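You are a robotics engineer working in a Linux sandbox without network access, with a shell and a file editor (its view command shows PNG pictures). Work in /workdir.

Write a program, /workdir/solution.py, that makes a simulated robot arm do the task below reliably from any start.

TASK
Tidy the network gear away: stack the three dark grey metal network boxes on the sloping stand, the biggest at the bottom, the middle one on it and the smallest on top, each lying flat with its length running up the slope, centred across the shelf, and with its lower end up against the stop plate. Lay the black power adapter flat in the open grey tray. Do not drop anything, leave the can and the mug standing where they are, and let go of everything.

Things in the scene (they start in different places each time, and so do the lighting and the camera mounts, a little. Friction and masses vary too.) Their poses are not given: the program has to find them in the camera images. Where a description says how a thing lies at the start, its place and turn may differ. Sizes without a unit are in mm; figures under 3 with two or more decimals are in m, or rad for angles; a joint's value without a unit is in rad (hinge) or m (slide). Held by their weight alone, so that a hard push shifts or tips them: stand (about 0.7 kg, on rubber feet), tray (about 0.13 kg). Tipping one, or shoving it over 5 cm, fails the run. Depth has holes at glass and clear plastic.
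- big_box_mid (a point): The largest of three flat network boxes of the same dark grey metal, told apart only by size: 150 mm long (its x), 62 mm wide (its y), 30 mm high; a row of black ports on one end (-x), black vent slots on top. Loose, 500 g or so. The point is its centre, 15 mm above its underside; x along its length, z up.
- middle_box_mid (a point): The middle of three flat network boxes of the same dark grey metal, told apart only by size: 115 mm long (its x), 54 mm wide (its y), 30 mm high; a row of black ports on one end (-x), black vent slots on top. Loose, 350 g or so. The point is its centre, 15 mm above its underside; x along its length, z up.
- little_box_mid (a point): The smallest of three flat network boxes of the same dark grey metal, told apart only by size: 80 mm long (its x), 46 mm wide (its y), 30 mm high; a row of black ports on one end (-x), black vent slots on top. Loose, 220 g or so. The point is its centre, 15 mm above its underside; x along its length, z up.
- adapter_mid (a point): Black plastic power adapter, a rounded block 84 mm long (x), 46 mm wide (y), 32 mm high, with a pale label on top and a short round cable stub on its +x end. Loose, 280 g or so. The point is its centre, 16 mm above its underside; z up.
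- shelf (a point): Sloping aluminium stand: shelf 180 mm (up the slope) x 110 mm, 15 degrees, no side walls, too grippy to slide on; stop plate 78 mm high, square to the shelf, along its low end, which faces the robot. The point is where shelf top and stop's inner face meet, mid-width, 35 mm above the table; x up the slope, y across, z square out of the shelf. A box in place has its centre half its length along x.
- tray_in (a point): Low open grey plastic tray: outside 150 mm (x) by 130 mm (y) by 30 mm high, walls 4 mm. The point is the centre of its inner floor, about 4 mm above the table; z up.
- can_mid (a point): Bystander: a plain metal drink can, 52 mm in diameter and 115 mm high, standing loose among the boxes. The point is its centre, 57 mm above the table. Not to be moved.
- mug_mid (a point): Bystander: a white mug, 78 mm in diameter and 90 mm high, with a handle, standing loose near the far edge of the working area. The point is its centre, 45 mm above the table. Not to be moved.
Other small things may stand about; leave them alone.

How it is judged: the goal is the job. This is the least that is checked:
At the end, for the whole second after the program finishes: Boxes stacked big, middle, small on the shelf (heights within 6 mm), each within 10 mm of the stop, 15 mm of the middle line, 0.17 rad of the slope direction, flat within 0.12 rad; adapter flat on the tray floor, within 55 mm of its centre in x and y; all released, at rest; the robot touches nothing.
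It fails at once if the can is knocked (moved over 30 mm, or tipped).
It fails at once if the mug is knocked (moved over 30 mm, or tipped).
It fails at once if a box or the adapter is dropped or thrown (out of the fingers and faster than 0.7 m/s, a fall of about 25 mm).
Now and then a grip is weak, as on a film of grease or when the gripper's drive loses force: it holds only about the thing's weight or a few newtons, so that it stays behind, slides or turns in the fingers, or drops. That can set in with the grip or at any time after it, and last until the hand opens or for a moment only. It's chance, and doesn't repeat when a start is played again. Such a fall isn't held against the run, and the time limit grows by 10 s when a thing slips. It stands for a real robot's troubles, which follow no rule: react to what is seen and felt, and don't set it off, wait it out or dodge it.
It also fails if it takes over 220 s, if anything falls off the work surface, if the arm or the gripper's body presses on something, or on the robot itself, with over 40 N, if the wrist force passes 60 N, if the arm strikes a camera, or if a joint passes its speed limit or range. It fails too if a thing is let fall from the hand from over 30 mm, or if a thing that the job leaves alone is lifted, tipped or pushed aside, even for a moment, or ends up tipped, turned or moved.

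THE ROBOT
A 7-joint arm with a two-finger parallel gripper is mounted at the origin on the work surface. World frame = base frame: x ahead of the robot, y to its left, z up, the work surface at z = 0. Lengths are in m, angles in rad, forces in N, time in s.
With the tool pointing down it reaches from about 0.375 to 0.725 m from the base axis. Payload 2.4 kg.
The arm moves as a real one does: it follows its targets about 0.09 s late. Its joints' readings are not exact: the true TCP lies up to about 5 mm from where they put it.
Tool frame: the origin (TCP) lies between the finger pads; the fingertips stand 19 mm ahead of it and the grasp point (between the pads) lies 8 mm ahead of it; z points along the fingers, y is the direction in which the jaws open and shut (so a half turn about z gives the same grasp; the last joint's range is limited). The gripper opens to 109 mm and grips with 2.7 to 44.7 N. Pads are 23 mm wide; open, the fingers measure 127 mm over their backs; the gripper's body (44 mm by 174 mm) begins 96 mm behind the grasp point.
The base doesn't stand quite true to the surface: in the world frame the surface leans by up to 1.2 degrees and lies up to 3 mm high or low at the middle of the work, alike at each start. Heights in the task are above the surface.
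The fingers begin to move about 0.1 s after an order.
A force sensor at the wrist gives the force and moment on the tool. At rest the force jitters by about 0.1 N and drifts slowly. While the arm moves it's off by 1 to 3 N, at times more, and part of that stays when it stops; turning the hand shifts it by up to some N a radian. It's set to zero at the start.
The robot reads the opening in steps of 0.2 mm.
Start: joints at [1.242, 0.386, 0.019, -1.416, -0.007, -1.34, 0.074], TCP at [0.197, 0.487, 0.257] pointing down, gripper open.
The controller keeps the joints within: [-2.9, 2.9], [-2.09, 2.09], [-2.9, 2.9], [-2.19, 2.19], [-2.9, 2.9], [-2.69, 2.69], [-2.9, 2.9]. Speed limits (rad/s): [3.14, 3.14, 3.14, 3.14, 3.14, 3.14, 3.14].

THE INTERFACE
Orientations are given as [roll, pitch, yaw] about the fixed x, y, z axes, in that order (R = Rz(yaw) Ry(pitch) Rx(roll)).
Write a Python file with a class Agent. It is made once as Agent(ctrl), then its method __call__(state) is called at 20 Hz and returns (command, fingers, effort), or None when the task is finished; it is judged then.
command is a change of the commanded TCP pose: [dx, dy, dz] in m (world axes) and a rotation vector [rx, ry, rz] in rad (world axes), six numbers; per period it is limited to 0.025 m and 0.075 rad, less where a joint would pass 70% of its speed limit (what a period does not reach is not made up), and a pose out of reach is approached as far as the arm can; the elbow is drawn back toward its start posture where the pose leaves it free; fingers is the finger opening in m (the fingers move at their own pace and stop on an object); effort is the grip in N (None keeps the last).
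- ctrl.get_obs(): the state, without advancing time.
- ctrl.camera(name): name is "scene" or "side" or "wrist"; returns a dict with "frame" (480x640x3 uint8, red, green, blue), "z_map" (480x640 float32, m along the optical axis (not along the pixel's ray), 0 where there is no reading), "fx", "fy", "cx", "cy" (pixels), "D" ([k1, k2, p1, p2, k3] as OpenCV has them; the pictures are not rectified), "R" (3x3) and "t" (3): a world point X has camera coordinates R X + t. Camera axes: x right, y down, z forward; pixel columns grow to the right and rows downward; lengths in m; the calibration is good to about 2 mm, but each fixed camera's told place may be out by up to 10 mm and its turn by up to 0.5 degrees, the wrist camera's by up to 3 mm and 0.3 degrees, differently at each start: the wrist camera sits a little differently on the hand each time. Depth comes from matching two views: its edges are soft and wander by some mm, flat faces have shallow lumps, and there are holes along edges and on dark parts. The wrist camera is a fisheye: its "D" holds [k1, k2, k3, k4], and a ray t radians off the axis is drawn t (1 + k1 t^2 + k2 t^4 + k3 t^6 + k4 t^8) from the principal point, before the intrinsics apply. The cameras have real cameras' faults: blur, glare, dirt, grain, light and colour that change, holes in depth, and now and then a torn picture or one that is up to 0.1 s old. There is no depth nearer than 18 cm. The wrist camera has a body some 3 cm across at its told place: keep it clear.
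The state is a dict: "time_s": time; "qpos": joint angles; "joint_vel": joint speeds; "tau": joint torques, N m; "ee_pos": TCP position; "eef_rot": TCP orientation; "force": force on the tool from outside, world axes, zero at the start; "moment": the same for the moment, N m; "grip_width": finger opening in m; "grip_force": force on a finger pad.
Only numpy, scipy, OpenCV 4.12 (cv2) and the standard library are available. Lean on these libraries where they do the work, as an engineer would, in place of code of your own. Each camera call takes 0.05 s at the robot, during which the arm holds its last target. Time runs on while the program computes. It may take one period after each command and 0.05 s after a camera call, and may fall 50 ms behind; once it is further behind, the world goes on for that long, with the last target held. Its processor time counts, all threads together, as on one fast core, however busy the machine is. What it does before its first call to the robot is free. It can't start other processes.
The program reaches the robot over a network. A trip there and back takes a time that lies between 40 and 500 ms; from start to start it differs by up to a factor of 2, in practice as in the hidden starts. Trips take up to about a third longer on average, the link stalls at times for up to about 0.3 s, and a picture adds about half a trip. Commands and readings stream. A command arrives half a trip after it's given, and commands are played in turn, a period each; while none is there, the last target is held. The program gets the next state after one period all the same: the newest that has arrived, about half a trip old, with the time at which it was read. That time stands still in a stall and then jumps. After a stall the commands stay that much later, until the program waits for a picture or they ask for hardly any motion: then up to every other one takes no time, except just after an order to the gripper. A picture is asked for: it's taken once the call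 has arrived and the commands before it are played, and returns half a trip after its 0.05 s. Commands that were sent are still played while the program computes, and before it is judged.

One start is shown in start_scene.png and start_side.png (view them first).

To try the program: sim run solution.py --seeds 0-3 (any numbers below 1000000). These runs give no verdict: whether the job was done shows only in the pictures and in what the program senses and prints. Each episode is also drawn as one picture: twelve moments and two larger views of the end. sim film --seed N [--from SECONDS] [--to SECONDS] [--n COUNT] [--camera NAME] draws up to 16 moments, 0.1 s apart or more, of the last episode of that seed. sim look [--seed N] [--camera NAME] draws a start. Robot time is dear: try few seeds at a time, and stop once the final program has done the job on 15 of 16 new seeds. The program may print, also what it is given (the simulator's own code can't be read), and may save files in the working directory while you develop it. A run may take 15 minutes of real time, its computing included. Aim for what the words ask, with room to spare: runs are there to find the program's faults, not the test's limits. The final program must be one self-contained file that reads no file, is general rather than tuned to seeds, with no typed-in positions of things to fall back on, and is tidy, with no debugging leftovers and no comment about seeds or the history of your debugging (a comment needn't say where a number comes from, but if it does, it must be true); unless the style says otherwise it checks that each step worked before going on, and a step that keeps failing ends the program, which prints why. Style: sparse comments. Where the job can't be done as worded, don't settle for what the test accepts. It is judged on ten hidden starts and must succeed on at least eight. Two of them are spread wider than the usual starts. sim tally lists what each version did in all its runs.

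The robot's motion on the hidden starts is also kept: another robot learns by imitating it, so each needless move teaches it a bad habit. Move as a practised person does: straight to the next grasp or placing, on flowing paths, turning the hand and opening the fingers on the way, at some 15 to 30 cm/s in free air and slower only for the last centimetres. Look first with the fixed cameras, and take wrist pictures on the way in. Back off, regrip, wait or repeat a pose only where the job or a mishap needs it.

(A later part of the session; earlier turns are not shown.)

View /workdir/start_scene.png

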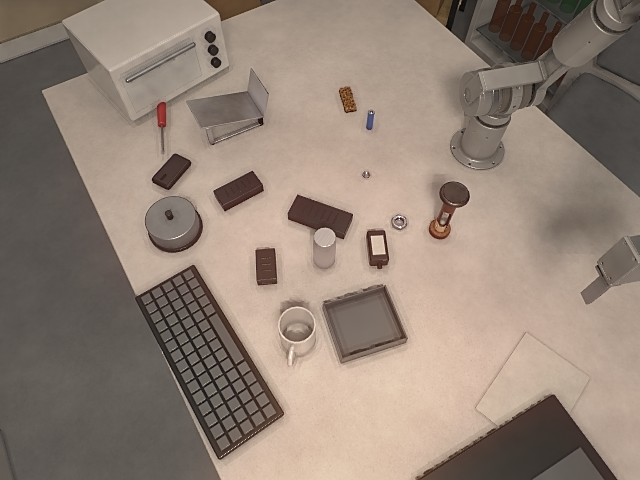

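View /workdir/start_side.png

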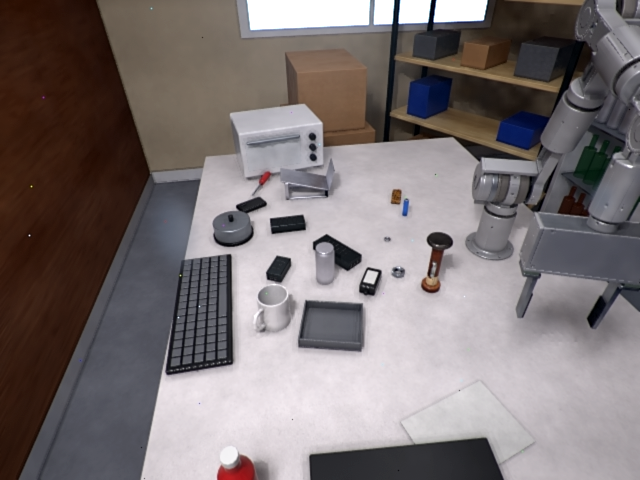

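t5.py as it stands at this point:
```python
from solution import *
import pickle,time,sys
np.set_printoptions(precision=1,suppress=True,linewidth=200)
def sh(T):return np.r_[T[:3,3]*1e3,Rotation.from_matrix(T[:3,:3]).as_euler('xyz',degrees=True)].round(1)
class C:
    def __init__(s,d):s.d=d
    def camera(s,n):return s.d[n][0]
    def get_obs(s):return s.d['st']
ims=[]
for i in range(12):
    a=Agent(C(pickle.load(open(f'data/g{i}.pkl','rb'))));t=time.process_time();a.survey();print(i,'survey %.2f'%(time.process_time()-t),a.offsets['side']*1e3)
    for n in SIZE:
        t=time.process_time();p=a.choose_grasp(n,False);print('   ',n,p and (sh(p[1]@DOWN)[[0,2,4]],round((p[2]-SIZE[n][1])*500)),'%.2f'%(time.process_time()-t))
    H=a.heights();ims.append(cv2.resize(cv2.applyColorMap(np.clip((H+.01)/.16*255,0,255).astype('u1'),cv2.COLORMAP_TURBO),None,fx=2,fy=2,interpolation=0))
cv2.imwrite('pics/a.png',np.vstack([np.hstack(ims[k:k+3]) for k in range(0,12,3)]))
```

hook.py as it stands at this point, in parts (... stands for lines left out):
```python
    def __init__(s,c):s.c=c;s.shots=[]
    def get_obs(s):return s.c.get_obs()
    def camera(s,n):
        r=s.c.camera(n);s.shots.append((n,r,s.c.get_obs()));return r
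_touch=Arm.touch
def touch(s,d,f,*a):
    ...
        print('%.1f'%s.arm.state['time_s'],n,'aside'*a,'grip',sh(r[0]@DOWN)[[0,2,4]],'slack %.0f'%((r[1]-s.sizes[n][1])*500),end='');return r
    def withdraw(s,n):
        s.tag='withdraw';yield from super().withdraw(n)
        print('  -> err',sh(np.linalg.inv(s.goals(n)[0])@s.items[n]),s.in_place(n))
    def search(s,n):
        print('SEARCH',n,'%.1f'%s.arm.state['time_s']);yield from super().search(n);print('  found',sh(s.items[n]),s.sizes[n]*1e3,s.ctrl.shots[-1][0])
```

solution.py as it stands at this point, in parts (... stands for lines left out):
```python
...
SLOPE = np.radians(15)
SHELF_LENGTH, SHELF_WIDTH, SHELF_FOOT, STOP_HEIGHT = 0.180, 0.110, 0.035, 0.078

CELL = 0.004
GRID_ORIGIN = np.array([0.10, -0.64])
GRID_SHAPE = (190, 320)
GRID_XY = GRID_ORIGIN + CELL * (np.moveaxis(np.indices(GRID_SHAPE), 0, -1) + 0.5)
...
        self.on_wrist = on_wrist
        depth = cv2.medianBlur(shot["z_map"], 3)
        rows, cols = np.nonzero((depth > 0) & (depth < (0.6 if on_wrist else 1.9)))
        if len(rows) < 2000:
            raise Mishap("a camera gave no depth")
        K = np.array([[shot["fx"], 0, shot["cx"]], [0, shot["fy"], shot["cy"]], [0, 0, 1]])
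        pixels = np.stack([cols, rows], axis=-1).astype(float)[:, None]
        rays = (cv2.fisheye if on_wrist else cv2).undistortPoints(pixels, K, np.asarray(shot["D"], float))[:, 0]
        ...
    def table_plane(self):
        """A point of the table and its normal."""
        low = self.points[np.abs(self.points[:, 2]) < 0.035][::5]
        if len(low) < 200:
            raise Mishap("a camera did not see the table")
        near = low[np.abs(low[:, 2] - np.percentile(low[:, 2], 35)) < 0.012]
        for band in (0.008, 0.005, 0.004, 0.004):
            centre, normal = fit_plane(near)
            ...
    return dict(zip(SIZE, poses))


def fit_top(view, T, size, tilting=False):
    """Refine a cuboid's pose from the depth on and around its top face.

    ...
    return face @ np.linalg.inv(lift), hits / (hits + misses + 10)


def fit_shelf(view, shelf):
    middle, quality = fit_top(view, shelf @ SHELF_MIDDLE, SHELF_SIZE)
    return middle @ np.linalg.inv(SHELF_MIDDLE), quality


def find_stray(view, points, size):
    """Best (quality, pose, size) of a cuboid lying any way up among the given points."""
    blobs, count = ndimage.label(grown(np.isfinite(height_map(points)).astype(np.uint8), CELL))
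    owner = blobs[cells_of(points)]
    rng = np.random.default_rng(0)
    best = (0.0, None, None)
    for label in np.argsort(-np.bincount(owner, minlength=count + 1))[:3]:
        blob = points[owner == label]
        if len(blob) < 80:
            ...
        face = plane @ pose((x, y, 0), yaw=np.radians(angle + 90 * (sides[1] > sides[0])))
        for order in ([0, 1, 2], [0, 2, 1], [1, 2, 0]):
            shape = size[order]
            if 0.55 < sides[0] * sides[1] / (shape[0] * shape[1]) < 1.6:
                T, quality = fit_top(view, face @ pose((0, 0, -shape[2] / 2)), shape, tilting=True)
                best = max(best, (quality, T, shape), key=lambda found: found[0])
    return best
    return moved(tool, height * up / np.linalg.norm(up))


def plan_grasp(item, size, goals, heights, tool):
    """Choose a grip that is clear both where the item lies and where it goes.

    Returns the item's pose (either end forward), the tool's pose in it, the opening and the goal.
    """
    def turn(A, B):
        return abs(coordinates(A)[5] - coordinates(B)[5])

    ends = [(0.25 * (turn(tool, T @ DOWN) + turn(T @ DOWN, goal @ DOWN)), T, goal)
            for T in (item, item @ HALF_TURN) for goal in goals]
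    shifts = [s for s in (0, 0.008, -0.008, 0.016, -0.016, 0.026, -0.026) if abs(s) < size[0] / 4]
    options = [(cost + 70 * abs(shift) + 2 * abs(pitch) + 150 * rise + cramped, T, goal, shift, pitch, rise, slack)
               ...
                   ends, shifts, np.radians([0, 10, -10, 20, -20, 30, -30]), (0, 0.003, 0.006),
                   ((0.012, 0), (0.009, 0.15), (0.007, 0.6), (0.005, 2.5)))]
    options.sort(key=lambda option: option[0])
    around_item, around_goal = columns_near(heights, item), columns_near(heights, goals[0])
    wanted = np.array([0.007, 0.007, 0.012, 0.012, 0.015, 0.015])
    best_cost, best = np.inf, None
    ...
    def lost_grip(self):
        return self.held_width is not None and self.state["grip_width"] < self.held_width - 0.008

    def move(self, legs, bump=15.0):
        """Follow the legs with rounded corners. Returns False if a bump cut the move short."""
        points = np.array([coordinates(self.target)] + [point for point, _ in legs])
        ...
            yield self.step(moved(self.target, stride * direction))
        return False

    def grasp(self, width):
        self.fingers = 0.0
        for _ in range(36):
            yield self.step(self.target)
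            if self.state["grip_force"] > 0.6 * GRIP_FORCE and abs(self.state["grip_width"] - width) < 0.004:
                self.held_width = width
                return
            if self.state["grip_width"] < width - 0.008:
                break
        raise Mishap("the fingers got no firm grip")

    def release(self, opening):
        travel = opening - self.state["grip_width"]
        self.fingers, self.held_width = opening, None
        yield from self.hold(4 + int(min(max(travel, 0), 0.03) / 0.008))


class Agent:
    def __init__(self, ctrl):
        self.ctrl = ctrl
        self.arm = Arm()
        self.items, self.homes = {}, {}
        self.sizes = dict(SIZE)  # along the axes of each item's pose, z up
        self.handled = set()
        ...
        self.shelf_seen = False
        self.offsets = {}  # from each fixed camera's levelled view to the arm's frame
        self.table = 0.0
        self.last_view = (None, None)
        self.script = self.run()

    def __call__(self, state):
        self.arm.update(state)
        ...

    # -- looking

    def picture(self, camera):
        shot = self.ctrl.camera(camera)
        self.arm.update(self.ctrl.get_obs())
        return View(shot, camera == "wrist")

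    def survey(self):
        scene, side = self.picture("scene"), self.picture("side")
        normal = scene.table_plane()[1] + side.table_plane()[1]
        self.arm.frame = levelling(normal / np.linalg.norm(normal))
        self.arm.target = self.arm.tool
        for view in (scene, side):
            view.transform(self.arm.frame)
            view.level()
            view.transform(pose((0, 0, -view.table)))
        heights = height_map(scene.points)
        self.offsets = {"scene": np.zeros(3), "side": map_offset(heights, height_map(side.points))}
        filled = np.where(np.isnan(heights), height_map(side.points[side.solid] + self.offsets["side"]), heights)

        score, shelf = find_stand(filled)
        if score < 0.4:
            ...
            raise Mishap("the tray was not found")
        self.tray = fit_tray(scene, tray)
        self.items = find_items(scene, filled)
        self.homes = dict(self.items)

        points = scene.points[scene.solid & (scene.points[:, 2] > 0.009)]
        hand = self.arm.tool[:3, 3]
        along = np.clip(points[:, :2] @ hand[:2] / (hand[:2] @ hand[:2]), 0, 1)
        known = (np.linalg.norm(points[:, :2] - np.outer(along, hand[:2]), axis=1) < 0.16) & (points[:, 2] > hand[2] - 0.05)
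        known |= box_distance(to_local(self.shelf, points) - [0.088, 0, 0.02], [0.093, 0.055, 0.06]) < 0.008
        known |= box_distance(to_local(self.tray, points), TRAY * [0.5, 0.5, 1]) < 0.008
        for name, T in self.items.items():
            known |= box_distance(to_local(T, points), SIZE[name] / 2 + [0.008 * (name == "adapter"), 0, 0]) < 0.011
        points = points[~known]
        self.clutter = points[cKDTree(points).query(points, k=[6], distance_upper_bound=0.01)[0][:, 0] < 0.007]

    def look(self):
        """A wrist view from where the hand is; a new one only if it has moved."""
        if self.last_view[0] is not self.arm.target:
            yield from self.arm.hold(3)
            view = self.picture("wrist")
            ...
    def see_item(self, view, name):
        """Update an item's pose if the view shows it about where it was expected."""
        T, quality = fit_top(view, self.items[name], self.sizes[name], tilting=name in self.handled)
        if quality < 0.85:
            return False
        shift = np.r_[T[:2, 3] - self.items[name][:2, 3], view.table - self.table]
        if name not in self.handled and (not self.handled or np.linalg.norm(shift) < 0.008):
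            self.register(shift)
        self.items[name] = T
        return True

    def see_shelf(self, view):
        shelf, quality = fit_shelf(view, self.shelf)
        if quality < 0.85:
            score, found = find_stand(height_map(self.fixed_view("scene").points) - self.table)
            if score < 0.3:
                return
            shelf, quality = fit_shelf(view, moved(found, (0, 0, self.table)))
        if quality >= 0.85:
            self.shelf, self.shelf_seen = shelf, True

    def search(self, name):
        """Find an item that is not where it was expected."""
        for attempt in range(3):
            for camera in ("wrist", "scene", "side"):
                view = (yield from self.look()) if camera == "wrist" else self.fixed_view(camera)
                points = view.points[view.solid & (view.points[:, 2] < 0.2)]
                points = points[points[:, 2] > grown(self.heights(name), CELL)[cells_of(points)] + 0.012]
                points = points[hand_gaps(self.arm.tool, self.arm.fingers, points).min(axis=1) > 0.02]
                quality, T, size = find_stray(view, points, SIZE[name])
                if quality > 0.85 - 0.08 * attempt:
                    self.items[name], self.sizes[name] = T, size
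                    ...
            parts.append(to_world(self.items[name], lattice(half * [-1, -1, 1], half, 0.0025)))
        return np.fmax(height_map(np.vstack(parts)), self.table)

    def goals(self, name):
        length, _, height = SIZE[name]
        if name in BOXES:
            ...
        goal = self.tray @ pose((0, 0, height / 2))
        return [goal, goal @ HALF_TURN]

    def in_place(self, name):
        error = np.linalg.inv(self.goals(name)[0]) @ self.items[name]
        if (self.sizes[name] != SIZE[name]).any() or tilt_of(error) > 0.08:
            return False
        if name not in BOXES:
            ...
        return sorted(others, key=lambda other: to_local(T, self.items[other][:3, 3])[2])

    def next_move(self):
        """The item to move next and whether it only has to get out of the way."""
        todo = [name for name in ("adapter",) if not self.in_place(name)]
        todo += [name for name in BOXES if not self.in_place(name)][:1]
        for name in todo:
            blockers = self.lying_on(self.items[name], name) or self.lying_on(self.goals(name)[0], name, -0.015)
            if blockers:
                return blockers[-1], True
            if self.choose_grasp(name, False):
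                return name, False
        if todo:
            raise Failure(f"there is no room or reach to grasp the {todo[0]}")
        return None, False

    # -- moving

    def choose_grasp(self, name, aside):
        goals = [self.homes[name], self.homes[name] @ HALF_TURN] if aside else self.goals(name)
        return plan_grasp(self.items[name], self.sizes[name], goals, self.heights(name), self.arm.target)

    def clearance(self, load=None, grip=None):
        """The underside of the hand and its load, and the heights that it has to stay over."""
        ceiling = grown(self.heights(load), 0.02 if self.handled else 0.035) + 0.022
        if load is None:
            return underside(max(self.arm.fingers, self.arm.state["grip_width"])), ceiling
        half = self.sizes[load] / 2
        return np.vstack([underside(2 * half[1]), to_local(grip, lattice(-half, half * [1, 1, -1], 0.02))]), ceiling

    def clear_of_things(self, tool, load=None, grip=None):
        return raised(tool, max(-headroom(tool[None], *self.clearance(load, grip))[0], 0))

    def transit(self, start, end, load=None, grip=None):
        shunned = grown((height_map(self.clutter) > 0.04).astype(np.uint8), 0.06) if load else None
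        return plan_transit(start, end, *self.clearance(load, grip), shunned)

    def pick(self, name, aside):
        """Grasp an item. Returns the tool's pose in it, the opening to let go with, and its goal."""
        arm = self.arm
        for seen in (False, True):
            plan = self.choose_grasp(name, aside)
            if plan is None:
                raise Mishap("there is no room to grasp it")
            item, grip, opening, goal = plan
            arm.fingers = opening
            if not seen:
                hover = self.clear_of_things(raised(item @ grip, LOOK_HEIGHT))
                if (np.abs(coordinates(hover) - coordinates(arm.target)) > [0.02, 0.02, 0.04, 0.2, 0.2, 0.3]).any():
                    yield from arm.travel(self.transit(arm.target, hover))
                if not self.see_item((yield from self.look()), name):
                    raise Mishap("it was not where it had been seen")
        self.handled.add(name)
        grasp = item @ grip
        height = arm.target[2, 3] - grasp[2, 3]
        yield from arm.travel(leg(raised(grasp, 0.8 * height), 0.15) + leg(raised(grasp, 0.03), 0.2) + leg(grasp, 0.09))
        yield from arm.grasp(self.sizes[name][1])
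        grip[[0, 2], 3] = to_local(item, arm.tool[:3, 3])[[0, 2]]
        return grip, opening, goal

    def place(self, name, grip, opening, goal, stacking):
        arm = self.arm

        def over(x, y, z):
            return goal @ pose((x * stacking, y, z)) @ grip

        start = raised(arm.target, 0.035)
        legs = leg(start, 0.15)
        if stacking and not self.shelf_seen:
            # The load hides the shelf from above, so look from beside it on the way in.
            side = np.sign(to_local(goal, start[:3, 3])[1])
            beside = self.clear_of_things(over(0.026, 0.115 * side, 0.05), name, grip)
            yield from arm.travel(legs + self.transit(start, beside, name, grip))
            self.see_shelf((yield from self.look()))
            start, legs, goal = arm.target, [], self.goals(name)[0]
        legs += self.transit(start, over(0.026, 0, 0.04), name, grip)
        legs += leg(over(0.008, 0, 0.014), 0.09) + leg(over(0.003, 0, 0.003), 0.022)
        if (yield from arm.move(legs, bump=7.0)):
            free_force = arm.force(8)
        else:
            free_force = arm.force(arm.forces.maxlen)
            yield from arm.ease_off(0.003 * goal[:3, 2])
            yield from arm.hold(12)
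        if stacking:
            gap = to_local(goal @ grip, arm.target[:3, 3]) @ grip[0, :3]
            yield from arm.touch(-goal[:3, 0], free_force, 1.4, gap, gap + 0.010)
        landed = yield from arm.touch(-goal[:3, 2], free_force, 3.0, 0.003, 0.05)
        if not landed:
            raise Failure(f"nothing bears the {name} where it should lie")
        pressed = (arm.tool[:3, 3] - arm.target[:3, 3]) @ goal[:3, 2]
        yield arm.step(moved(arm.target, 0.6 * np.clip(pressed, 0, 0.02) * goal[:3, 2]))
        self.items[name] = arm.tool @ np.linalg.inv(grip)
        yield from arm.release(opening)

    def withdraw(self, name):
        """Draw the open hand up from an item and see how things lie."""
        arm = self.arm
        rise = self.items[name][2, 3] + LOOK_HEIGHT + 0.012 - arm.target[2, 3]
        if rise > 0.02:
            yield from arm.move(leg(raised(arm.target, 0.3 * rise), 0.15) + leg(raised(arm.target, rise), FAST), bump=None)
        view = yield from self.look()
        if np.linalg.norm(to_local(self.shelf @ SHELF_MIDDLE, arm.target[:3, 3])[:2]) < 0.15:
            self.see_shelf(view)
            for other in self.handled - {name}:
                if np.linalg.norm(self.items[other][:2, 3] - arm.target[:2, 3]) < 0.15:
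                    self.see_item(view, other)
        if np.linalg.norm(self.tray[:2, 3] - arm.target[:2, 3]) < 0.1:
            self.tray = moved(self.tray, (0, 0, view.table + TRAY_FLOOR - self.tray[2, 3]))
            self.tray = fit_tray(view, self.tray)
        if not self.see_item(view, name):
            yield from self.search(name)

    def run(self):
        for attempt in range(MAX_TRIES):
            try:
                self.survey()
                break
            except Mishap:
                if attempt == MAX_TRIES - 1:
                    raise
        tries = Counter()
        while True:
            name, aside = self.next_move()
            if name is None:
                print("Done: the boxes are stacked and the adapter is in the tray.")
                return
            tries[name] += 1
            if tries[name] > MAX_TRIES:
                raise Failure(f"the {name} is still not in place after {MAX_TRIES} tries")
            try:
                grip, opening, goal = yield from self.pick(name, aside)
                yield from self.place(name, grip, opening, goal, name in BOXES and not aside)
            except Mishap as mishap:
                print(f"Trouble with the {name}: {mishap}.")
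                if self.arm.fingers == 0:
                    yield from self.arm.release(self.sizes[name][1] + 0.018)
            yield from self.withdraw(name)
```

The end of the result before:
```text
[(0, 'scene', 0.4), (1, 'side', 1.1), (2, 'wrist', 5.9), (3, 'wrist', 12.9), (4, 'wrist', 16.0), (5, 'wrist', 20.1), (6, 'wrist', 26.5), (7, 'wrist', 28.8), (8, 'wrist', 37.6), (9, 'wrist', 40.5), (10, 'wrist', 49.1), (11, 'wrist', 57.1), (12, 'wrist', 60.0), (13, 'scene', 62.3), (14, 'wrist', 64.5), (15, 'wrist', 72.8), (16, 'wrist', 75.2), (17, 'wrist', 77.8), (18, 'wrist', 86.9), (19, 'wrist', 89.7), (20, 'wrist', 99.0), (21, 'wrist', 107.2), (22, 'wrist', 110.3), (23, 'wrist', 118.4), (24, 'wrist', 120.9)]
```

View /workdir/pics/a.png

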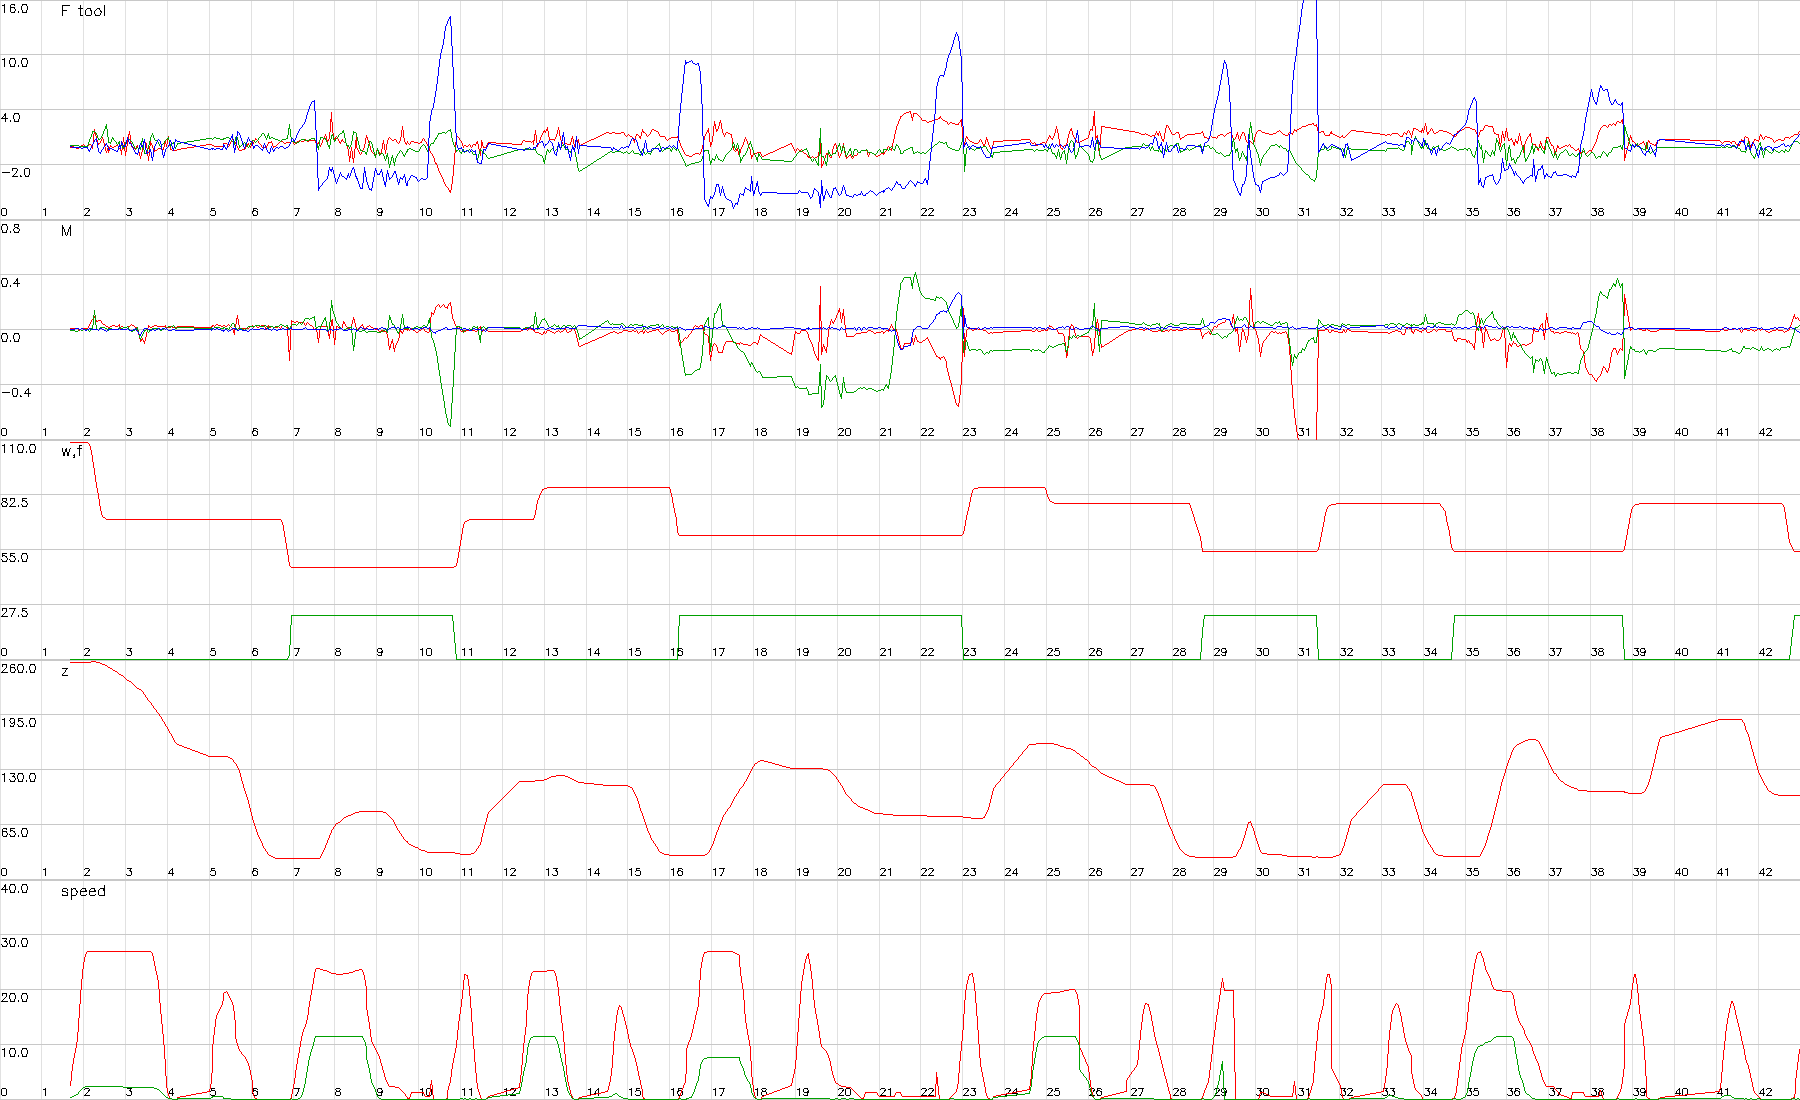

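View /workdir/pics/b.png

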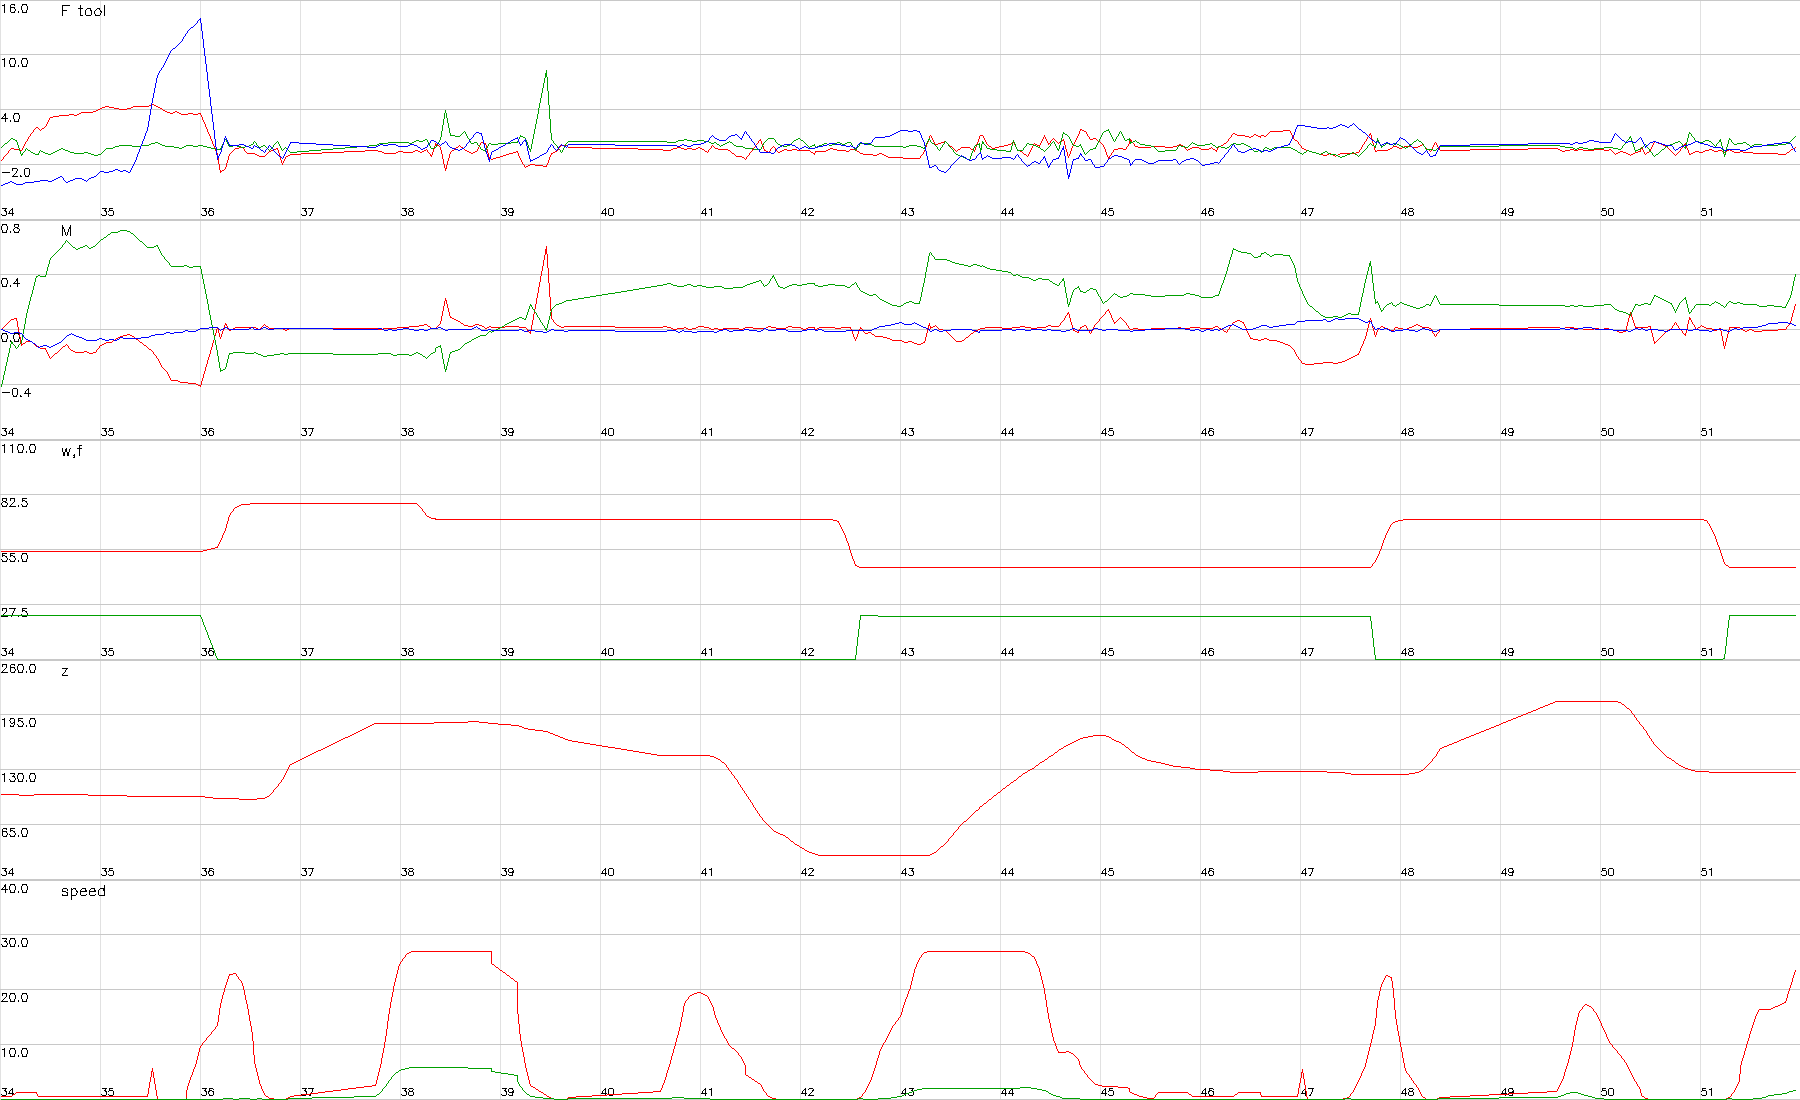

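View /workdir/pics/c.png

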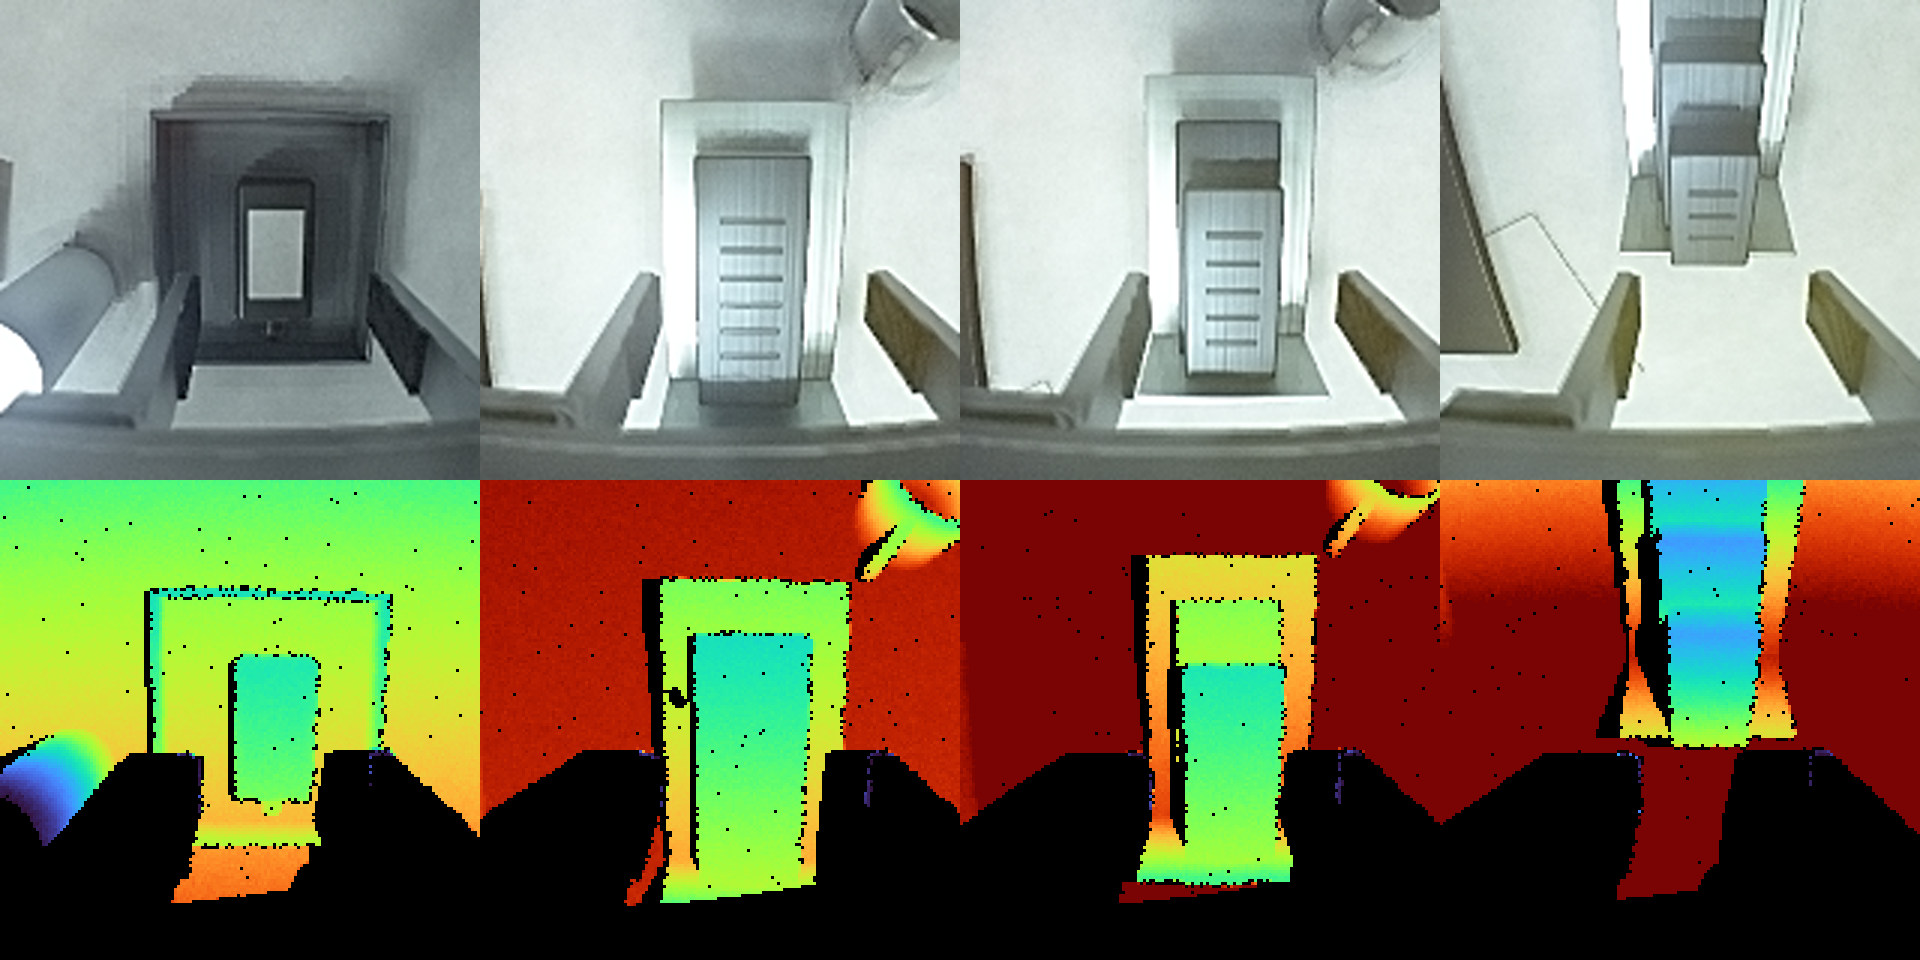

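```bash
cd /workdir; cat > ed.py <<'E'
s=open('solution.py').read()
def rep(a,b):
    global s
    assert s.count(a)==1,(s.count(a),a)
    s=s.replace(a,b)
def span(a,b,new):
    global s
    assert s.count(a)==1,a
    i=s.index(a);j=s.index(b,i) if b else len(s);s=s[:i]+new+s[j:]
def save():open('solution.py','w').write(s)
E
python3 - <<'E'
from ed import *
span('def fit_top(','def fit_shelf','''def rays_near(view, T, size):
    """The rays from the eye to the readings on and around a cuboid."""
    rays, towards = view.points - view.eye, T[:3, 3] - view.eye
    cone = np.arctan((np.linalg.norm(size) / 2 + 0.05) / np.linalg.norm(towards))
    return rays[rays @ towards > np.cos(cone) * np.linalg.norm(rays, axis=1) * np.linalg.norm(towards)]


def cast(eye, rays, T, size):
    """For each ray: how far it passes outside a cuboid's top layer, and how far above the top it ends."""
    eye, rays = to_local(T, eye) - [0, 0, size[2] / 2], rays @ T[:3, :3]
    drift = rays[:, :2] / np.maximum(-rays[:, 2:], 1e-4)
    edges = [box_distance(eye[:2] + (eye[2] + depth) * drift, size[:2] / 2) for depth in (0, min(size[2], LAYER))]
    return np.minimum(*edges), eye[2] + rays[:, 2]


def agreement(view, T, size):
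    """The share of the readings that agree with a cuboid's top lying at T."""
    edge, gap = cast(view.eye, rays_near(view, T, size), T, size)
    on = np.abs(gap) < 0.006
    hits = np.sum(on & (edge < 0))
    misses = np.sum((gap < -0.006) & (edge < -0.003)) + 2 * np.sum(on & (edge > 0.004) & (edge < 0.014))
    return hits / (hits + misses + 10), misses


def fit_top(view, T, size, tilting=False):
    """Refine a cuboid's pose from the depth on and around its top. Also returns the agreement."""
    rays = rays_near(view, T, size)

    def nudged(p):
        N = moved(T, p[:3])
        N[:3, :3] = cv2.Rodrigues(p[3:] if tilting else np.array([0, 0, p[3]]))[0] @ T[:3, :3]
        return N

    def residuals(p):
        edge, gap = cast(view.eye, rays[np.r_[rim, inner]], nudged(p), size)
        wrong_side = 0.6 * np.logaddexp(0, np.where(gap_seen[rim] > -LAYER, 1, -1) * edge[:len(rim)] / 0.0006)
        return np.r_[wrong_side, gap[len(rim):] / 0.0015, p[:3] * 100, p[3:] * 5]

    for band in (0.020, 0.010, 0.007):
        edge_seen, gap_seen = cast(view.eye, rays, T, size)
        inner = np.flatnonzero((np.abs(gap_seen) < max(0.005, band / 2)) & (edge_seen < -0.005))
        rim = np.flatnonzero((np.abs(edge_seen) < band) & (gap_seen < band / 2))
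        if len(inner) < 30 or len(rim) < 30:
            return T, 0.0
        inner, rim = inner[::len(inner) // 250 + 1], rim[::len(rim) // 900 + 1]
        T = nudged(least_squares(residuals, np.zeros(6 if tilting else 4), loss="soft_l1",
                                 x_scale=[0.01] * 3 + [0.1] * (3 if tilting else 1), ftol=3e-3, max_nfev=12).x)
    return T, agreement(view, T, size)[0]


''')
rep('CELL = 0.004\n','LAYER = 0.010\nCELL = 0.004\n')
rep('''            if 0.55 < sides[0] * sides[1] / (shape[0] * shape[1]) < 1.6:
''','''            if (np.abs(np.sort(sides)[::-1] + 0.003 - shape[:2]) < leeway).all():
''')
rep('def find_stray(view, points, size):','def find_stray(view, points, size, leeway):')
rep('''count + 1))[:3]:''','''count + 1))[:5]:''')
span('    def move(self','    def touch','''    def move(self, legs, landing=None, closing=False):
        """Follow the legs with rounded corners. Returns False if a contact cut the move short.

        Near the landing pose a light contact from below is enough.
        """
        points = np.array([coordinates(self.target)] + [point for point, _ in legs])
        steps = np.diff(points, axis=0)
        durations = np.maximum(np.linalg.norm(steps[:, :3], axis=1) / [speed for _, speed in legs],
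                               np.linalg.norm(steps[:, 3:], axis=1) / TURN_RATE)
        times = np.r_[0, np.cumsum(durations + 1e-6)]
        window = np.hanning(11)[1:-1]
        ticks = PERIOD * np.arange(2 - len(window), np.ceil(times[-1] / PERIOD) + len(window))
        path = np.array([np.convolve(np.interp(ticks, times, column), window / window.sum(), "valid")
                         for column in points.T]).T
        under_way = False
        for k, target in enumerate(tool_poses(path)):
            if closing and k >= len(path) - 3:
                self.fingers = 0.0
            yield self.step(target)
            if self.lost_grip():
                yield from self.brake(path[k:])
                raise Mishap("it slipped out of the fingers")
            if not under_way:
                under_way = np.linalg.norm(self.tool[:3, 3] - points[0, :3]) > 0.02
                self.forces = deque([self.forces[-1]], self.forces.maxlen)
            push = self.force() - self.force(self.forces.maxlen)
            if np.linalg.norm(push) > 15 or (push[2] > 7 and landing is not None and self.near(landing)):
                return False
        return True

    def near(self, tool):
        return np.linalg.norm(self.tool[:3, 3] - tool[:3, 3]) < 0.035

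    def brake(self, path):
        ahead = np.cumsum([0.85, 0.65, 0.45, 0.25, 0.1])
        points = np.array([np.interp(ahead, range(len(path)), column) for column in path.T]).T
        points[:, 2] = np.maximum(points[:, 2], path[0, 2] + 0.005 * ahead)
        for target in tool_poses(points):
            yield self.step(target)

    def ease_off(self, offset):
        """Take back the travel that was ordered before a contact was felt."""
        back = self.tool[:3, 3] + offset - self.target[:3, 3]
        count = int(np.linalg.norm(back) / 0.01) + 2
        for _ in range(count):
            yield self.step(moved(self.target, back / count))
        yield from self.hold(12)

    def travel(self, legs, closing=False):
        if not (yield from self.move(legs, closing=closing)):
            yield from self.ease_off((0, 0, 0.01))
            raise Mishap("the hand bumped into something")

''')
span('    def grasp(self','class Agent','''    def grasp(self, width):
        """Wait for the closing fingers to hold something of this width."""
        self.fingers = 0.0
        limp = 0
        for _ in range(40):
            yield self.step(self.target)
            fits = abs(self.state["grip_width"] - width) < 0.004
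            if fits and self.state["grip_force"] > 0.6 * GRIP_FORCE:
                self.held_width = width
                return
            limp += fits
            if limp > 10 or self.state["grip_width"] < width - 0.008:
                break
        raise Mishap("the fingers got no firm grip")

    def release(self, opening):
        empty = self.lost_grip()
        self.fingers, self.held_width = opening, None
        yield from self.hold(0 if empty else 5)


''')
span('    def picture(self','    def survey','''    def picture(self, camera):
        for _ in range(3):
            shot = self.ctrl.camera(camera)
            self.arm.update(self.ctrl.get_obs())
            if np.count_nonzero(shot["z_map"]) > 5000:
                view = View(shot, camera == "wrist")
                if np.sum(np.abs(view.points[:, 2]) < 0.025) > 1000:
                    return view
        raise Failure(f"the {camera} camera does not show the table")

''')
rep('''        if len(rows) < 2000:
            raise Mishap("a camera gave no depth")
''','')
rep('''        if len(low) < 200:
            raise Mishap("a camera did not see the table")
''','')
rep('''        filled = np.where(np.isnan(heights), height_map(side.points[side.solid] + self.offsets["side"]), heights)
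''','''        extra = side.points[side.solid] + self.offsets["side"]
        extra = extra[np.isnan(heights)[cells_of(extra)]]
        filled = np.fmax(heights, height_map(extra))
''')
rep('''        self.homes = dict(self.items)

        points = scene.points[scene.solid & (scene.points[:, 2] > 0.009)]
''','''        self.homes = dict(self.items)
        missed = extra[:, 2] > np.maximum(grown(np.nan_to_num(heights), 2 * CELL) + 0.02, 0.06)
        self.clutter = self.other_things(np.vstack([scene.points[scene.solid], extra[missed]]))

    def other_things(self, points):
        """The points that belong neither to the table, the arm nor the things of the job."""
        points = points[points[:, 2] > 0.009]
''')
rep('self.clutter = points[cKDTree','return points[cKDTree')
rep('''    def look(self):
        """A wrist view from where the hand is; a new one only if it has moved."""
        if self.last_view[0] is not self.arm.target:''','''    def look(self, afresh=False):
        """A wrist view from where the hand is; the last one is reused if it has not moved."""
        if afresh or self.last_view[0] is not self.arm.target:''')
rep('''        if quality >= 0.85:
            self.shelf, self.shelf_seen = shelf, True
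''','''            if quality < 0.85:
                return
        for name in BOXES:
            if self.over_shelf(self.items[name], 0):
                self.items[name] = shelf @ np.linalg.inv(self.shelf) @ self.items[name]
        self.shelf, self.shelf_seen = shelf, True

    def see_stack(self, view, but):
        """Note any box on the shelf that has plainly been shifted."""
        for name in BOXES:
            if name != but and self.over_shelf(self.items[name], 0):
                before, misses = agreement(view, self.items[name], self.sizes[name])
                if before < 0.85 and misses > 25:
                    T, after = fit_top(view, self.items[name], self.sizes[name])
                    if after > before + 0.08:
                        self.items[name] = T
''')
rep('''view.solid & (view.points[:, 2] < 0.2)]''','''view.solid & (view.points[:, 2] < 0.2) & (GRID_RADIUS[cells_of(view.points)] < 0.85)]''')
rep('find_stray(view, points, SIZE[name])','find_stray(view, points, SIZE[name], 0.016 + 0.008 * attempt)')
span('    def goals(self','    def in_place','''    def over_shelf(self, T, margin):
        return box_distance(to_local(self.shelf @ SHELF_MIDDLE, T[:3, 3])[:2], SHELF_SIZE[:2] / 2) < margin

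    def goal(self, name):
        length, _, height = SIZE[name]
        if name in BOXES:
            return self.shelf @ pose((length / 2, 0, height * (BOXES.index(name) + 0.5)))
        return self.tray @ pose((0, 0, height / 2))

    def lies_flat(self, name):
        return (self.sizes[name] == SIZE[name]).all()

''')
rep('np.linalg.inv(self.goals(name)[0]) @','np.linalg.inv(self.goal(name)) @')
rep('if (self.sizes[name] != SIZE[name]).any() or','if not self.lies_flat(name) or')
rep('self.lying_on(self.goals(name)[0], name','self.lying_on(self.goal(name), name')
rep('''            if self.choose_grasp(name, False):
                return name, False
''','''            for aside in (False, True):
                if (aside or self.lies_flat(name)) and (not aside or name in self.handled) and self.choose_grasp(name, aside):
                    return name, aside
''')
rep('whether it only has to get out of the way','whether it first has to go back to its spot on the table')
span('    def choose_grasp','    def clearance','''    def choose_grasp(self, name, aside):
        item, size = self.items[name], self.sizes[name]
        goal = self.homes[name] if aside else self.goal(name)
        goals = [goal, goal @ HALF_TURN]
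        if size[0] != SIZE[name][0]:
            raise Failure(f"the {name} stands on end")
        if not self.lies_flat(name):
            # Set it on an edge, past its balance. Its top is taken to face the way it tumbled.
            roll = np.copysign(np.pi / 4, -to_local(item, self.let_go_at)[1])
            lift = (size[1] + size[2]) / np.sqrt(8) - SIZE[name][2] / 2
            goals = [T @ pose((0, 0, lift), roll=roll) for T in goals]
        routes = [(item @ end, T @ end) for T in goals for end in (np.eye(4), HALF_TURN)]
        if name in BOXES and not aside:
            routes = [(start, end) for start, end in routes if end[:3, 0] @ goal[:3, 0] > 0]
        return plan_grasp(routes, size, self.heights(name), self.arm.target)

''')
rep('def plan_grasp(item, size, goals, heights, tool):','def plan_grasp(routes, size, heights, tool):')
rep("Returns the item's pose (either end forward), the tool's pose in it, the opening and the goal.","A route is a pair of such poses. Returns the item's pose, the tool's pose in it, the opening and the goal.")
rep('for T in (item, item @ HALF_TURN) for goal in goals]','for T, goal in routes]')
rep('columns_near(heights, item), columns_near(heights, goals[0])','(columns_near(heights, T) for T in routes[0])')
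rep('''        self.last_view = (None, None)
''','''        self.last_view = (None, None)
        self.let_go_at = np.zeros(3)
''')
span('    def pick(self','    def run','''    def pick(self, name, aside):
        """Grasp an item. Returns the tool's pose in it, the opening to let go with, and its goal."""
        arm = self.arm

        def plan():
            chosen = self.choose_grasp(name, aside)
            if chosen is None:
                raise Mishap("there is no room to grasp it")
            arm.fingers = chosen[2]
            return chosen

        def far_from(tool):
            return (np.abs(coordinates(tool) - coordinates(arm.target)) > [0.03, 0.03, 0.04, 0.4, 0.4, 0.4]).any()

        item, grip, _, _ = plan()
        hover = self.clear_of_things(raised(item @ grip, LOOK_HEIGHT))
        if far_from(hover):
            yield from arm.travel(self.transit(arm.target, hover))
        if not self.see_item((yield from self.look()), name):
            raise Mishap("it was not where it had been seen")
        item, grip, opening, goal = plan()
        self.handled.add(name)
        grasp = item @ grip
        above = raised(grasp, 0.8 * (arm.target[2, 3] - grasp[2, 3]))
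        legs = self.transit(arm.target, above) if far_from(above) else leg(above, 0.18)
        yield from arm.travel(legs + leg(raised(grasp, 0.028), 0.22) + leg(grasp, 0.09), closing=True)
        yield from arm.grasp(self.sizes[name][1])
        grip[[0, 2], 3] = to_local(item, arm.tool[:3, 3])[[0, 2]]
        return grip, opening, goal

    def place(self, name, grip, opening, goal, stacking):
        arm = self.arm

        def axes():
            return self.shelf[:3, :3] if stacking else np.diag([0, 0, 1.0])

        def over(*offset):
            return moved((self.goal(name) if stacking else goal) @ grip, axes() @ offset)

        start = raised(arm.target, 0.035)
        legs = leg(start, 0.15)
        if stacking and not self.shelf_seen:
            # The load hides the shelf from above, so look from beside it on the way in.
            side = np.copysign(0.115, to_local(self.shelf, start[:3, 3])[1])
            beside = self.clear_of_things(over(0.026, side, 0.05), name, grip)
            yield from arm.travel(legs + self.transit(start, beside, name, grip))
            self.see_shelf((yield from self.look()))
            start, legs = arm.target, []
        uphill, _, normal = axes().T
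        landing = over(0, 0, 0)
        legs += self.transit(start, over(0.026, 0, 0.045), name, grip)
        legs += leg(over(0.009, 0, 0.020), 0.10) + leg(over(0.002, 0, 0.004), 0.024)
        if (yield from arm.move(legs, landing)):
            free_force = arm.force(8)
        elif arm.near(landing):
            free_force = arm.force(arm.forces.maxlen)
            yield from arm.ease_off(0.003 * normal)
        else:
            yield from arm.ease_off((0, 0, 0.01))
            raise Mishap("it bumped into something")
        if stacking:
            gap = (arm.target[:3, 3] - landing[:3, 3]) @ uphill
            yield from arm.touch(-uphill, free_force, 1.3, gap, gap + 0.010)
        if not (yield from arm.touch(-normal, free_force, 3.0, 0.004, 0.04)):
            raise Mishap("nothing bears it where it should lie")
        pressed = (arm.tool[:3, 3] - arm.target[:3, 3]) @ normal
        yield arm.step(moved(arm.target, 0.6 * np.clip(pressed, 0, 0.02) * normal))
        self.items[name] = arm.tool @ np.linalg.inv(grip)
        yield from arm.release(opening)

    def withdraw(self, name):
        """Draw the open hand up from an item and see how things lie."""
        arm = self.arm
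        rise = max(self.items[name][2, 3] + 0.012, self.heights()[cells_of(arm.target[None, :3, 3])][0])
        rise += LOOK_HEIGHT - arm.target[2, 3]
        if rise > 0.02:
            yield from arm.move(leg(raised(arm.target, 0.3 * rise), 0.15) + leg(raised(arm.target, rise), FAST))
        for afresh in (False, True):
            view = yield from self.look(afresh)
            if self.over_shelf(arm.target, 0.02):
                self.see_shelf(view)
                self.see_stack(view, name)
            if np.linalg.norm(self.tray[:2, 3] - arm.target[:2, 3]) < 0.06:
                self.tray = fit_tray(view, moved(self.tray, (0, 0, view.table + TRAY_FLOOR - self.tray[2, 3])))
            if self.see_item(view, name):
                return
            if np.linalg.norm(self.items[name][:2, 3] - arm.target[:2, 3]) > 0.05:
                break
        yield from self.search(name)

    def transfer(self, name, aside):
        arm = self.arm
        try:
            grip, opening, goal = yield from self.pick(name, aside)
            for _ in range(3):
                try:
                    yield from self.place(name, grip, opening, goal, name in BOXES and not aside)
                    return
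                except Mishap as mishap:
                    if arm.lost_grip():
                        raise
                    print(f"Trouble with the {name}: {mishap}.")
            raise Failure(f"the {name} cannot be put down")
        except Mishap as mishap:
            print(f"Trouble with the {name}: {mishap}.")
            if arm.fingers == 0:
                self.let_go_at = arm.tool[:3, 3]
                yield from arm.release(self.sizes[name][1] + 0.016)

''')
span('''            try:
                grip, opening, goal = yield from self.pick(name, aside)
                yield from self.place''',None,'''            yield from self.transfer(name, aside)
            yield from self.withdraw(name)
''')
save()
E
sed -i 's/s.goals(n)\[0\]/s.goal(n)/; s/s.shots.append((n,r,s.c.get_obs()))/s.shots.append((n,r,s.c.get_obs()));del s.shots[2:-20]/' hook.py
cat > t7.py <<'E'
from solution import *
import pickle,time
np.set_printoptions(precision=1,suppress=True,linewidth=200)
def sh(T):return np.r_[T[:3,3]*1e3,Rotation.from_matrix(T[:3,:3]).as_euler('xyz',degrees=True)].round(1)
class C:
    def __init__(s,d):s.d=d;s.i=-1
    def camera(s,n):s.i+=1;return s.d[s.i][1]
    def get_obs(s):return s.d[s.i][2]
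for f in(0,1):
    shots=pickle.load(open(f'data/r{f}.pkl','rb'))[1];c=C(shots);a=Agent(c);a.survey()
    for i in range(2,len(shots)):
        v=a.picture(shots[i][0])
        if not v.on_wrist or not a.over_shelf(a.arm.tool,.02):continue
        v.transform(a.arm.frame);v.level();t=time.process_time();a.shelf,q=fit_shelf(v,a.shelf);print(f,i,'shelf',sh(a.shelf),'%.2f'%q,'t%.2f'%(time.process_time()-t))
        ag=[agreement(v,a.goal(n),SIZE[n]) for n in BOXES]
        for k,n in enumerate(BOXES):
            if ag[k][0]>.3:
                T,q=fit_top(v,a.goal(n),SIZE[n],k==2 or ag[k+1][0]<.3);print('     ',n,'%.2f %d'%ag[k],sh(np.linalg.inv(a.goal(n))@T),'%.2f'%q)
E
OMP_NUM_THREADS=1 python3 t7.py;OMP_NUM_THREADS=1 python3 t5.py | grep -v "0. , 1[12].5,  0. \]), 12"
```

```text
Traceback (most recent call last):
  File "/workdir/t7.py", line 10, in <module>
    shots=pickle.load(open(f'data/r{f}.pkl','rb'))[1];c=C(shots);a=Agent(c);a.survey()
                                                                            ~~~~~~~~^^
  File "/workdir/solution.py", line 702, in survey
    missed = extra[:, 2] > np.maximum(grown(np.nan_to_num(heights), 2 * CELL) + 0.02, 0.06)
             ^^^^^^^^^^^^^^^^^^^^^^^^^^^^^^^^^^^^^^^^^^^^^^^^^^^^^^^^^^^^^^^^^^^^^^^^^^^^^^
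ValueError: operands could not be broadcast together with shapes (6634,) (190,320) 
Traceback (most recent call last):
  File "/workdir/t5.py", line 11, in <module>
    a=Agent(C(pickle.load(open(f'data/g{i}.pkl','rb'))));t=time.process_time();a.survey();print(i,'survey %.2f'%(time.process_time()-t),a.offsets['side']*1e3)
                                                                               ~~~~~~~~^^
  File "/workdir/solution.py", line 702, in survey
    missed = extra[:, 2] > np.maximum(grown(np.nan_to_num(heights), 2 * CELL) + 0.02, 0.06)
             ^^^^^^^^^^^^^^^^^^^^^^^^^^^^^^^^^^^^^^^^^^^^^^^^^^^^^^^^^^^^^^^^^^^^^^^^^^^^^^
ValueError: operands could not be broadcast together with shapes (6606,) (190,320)
```

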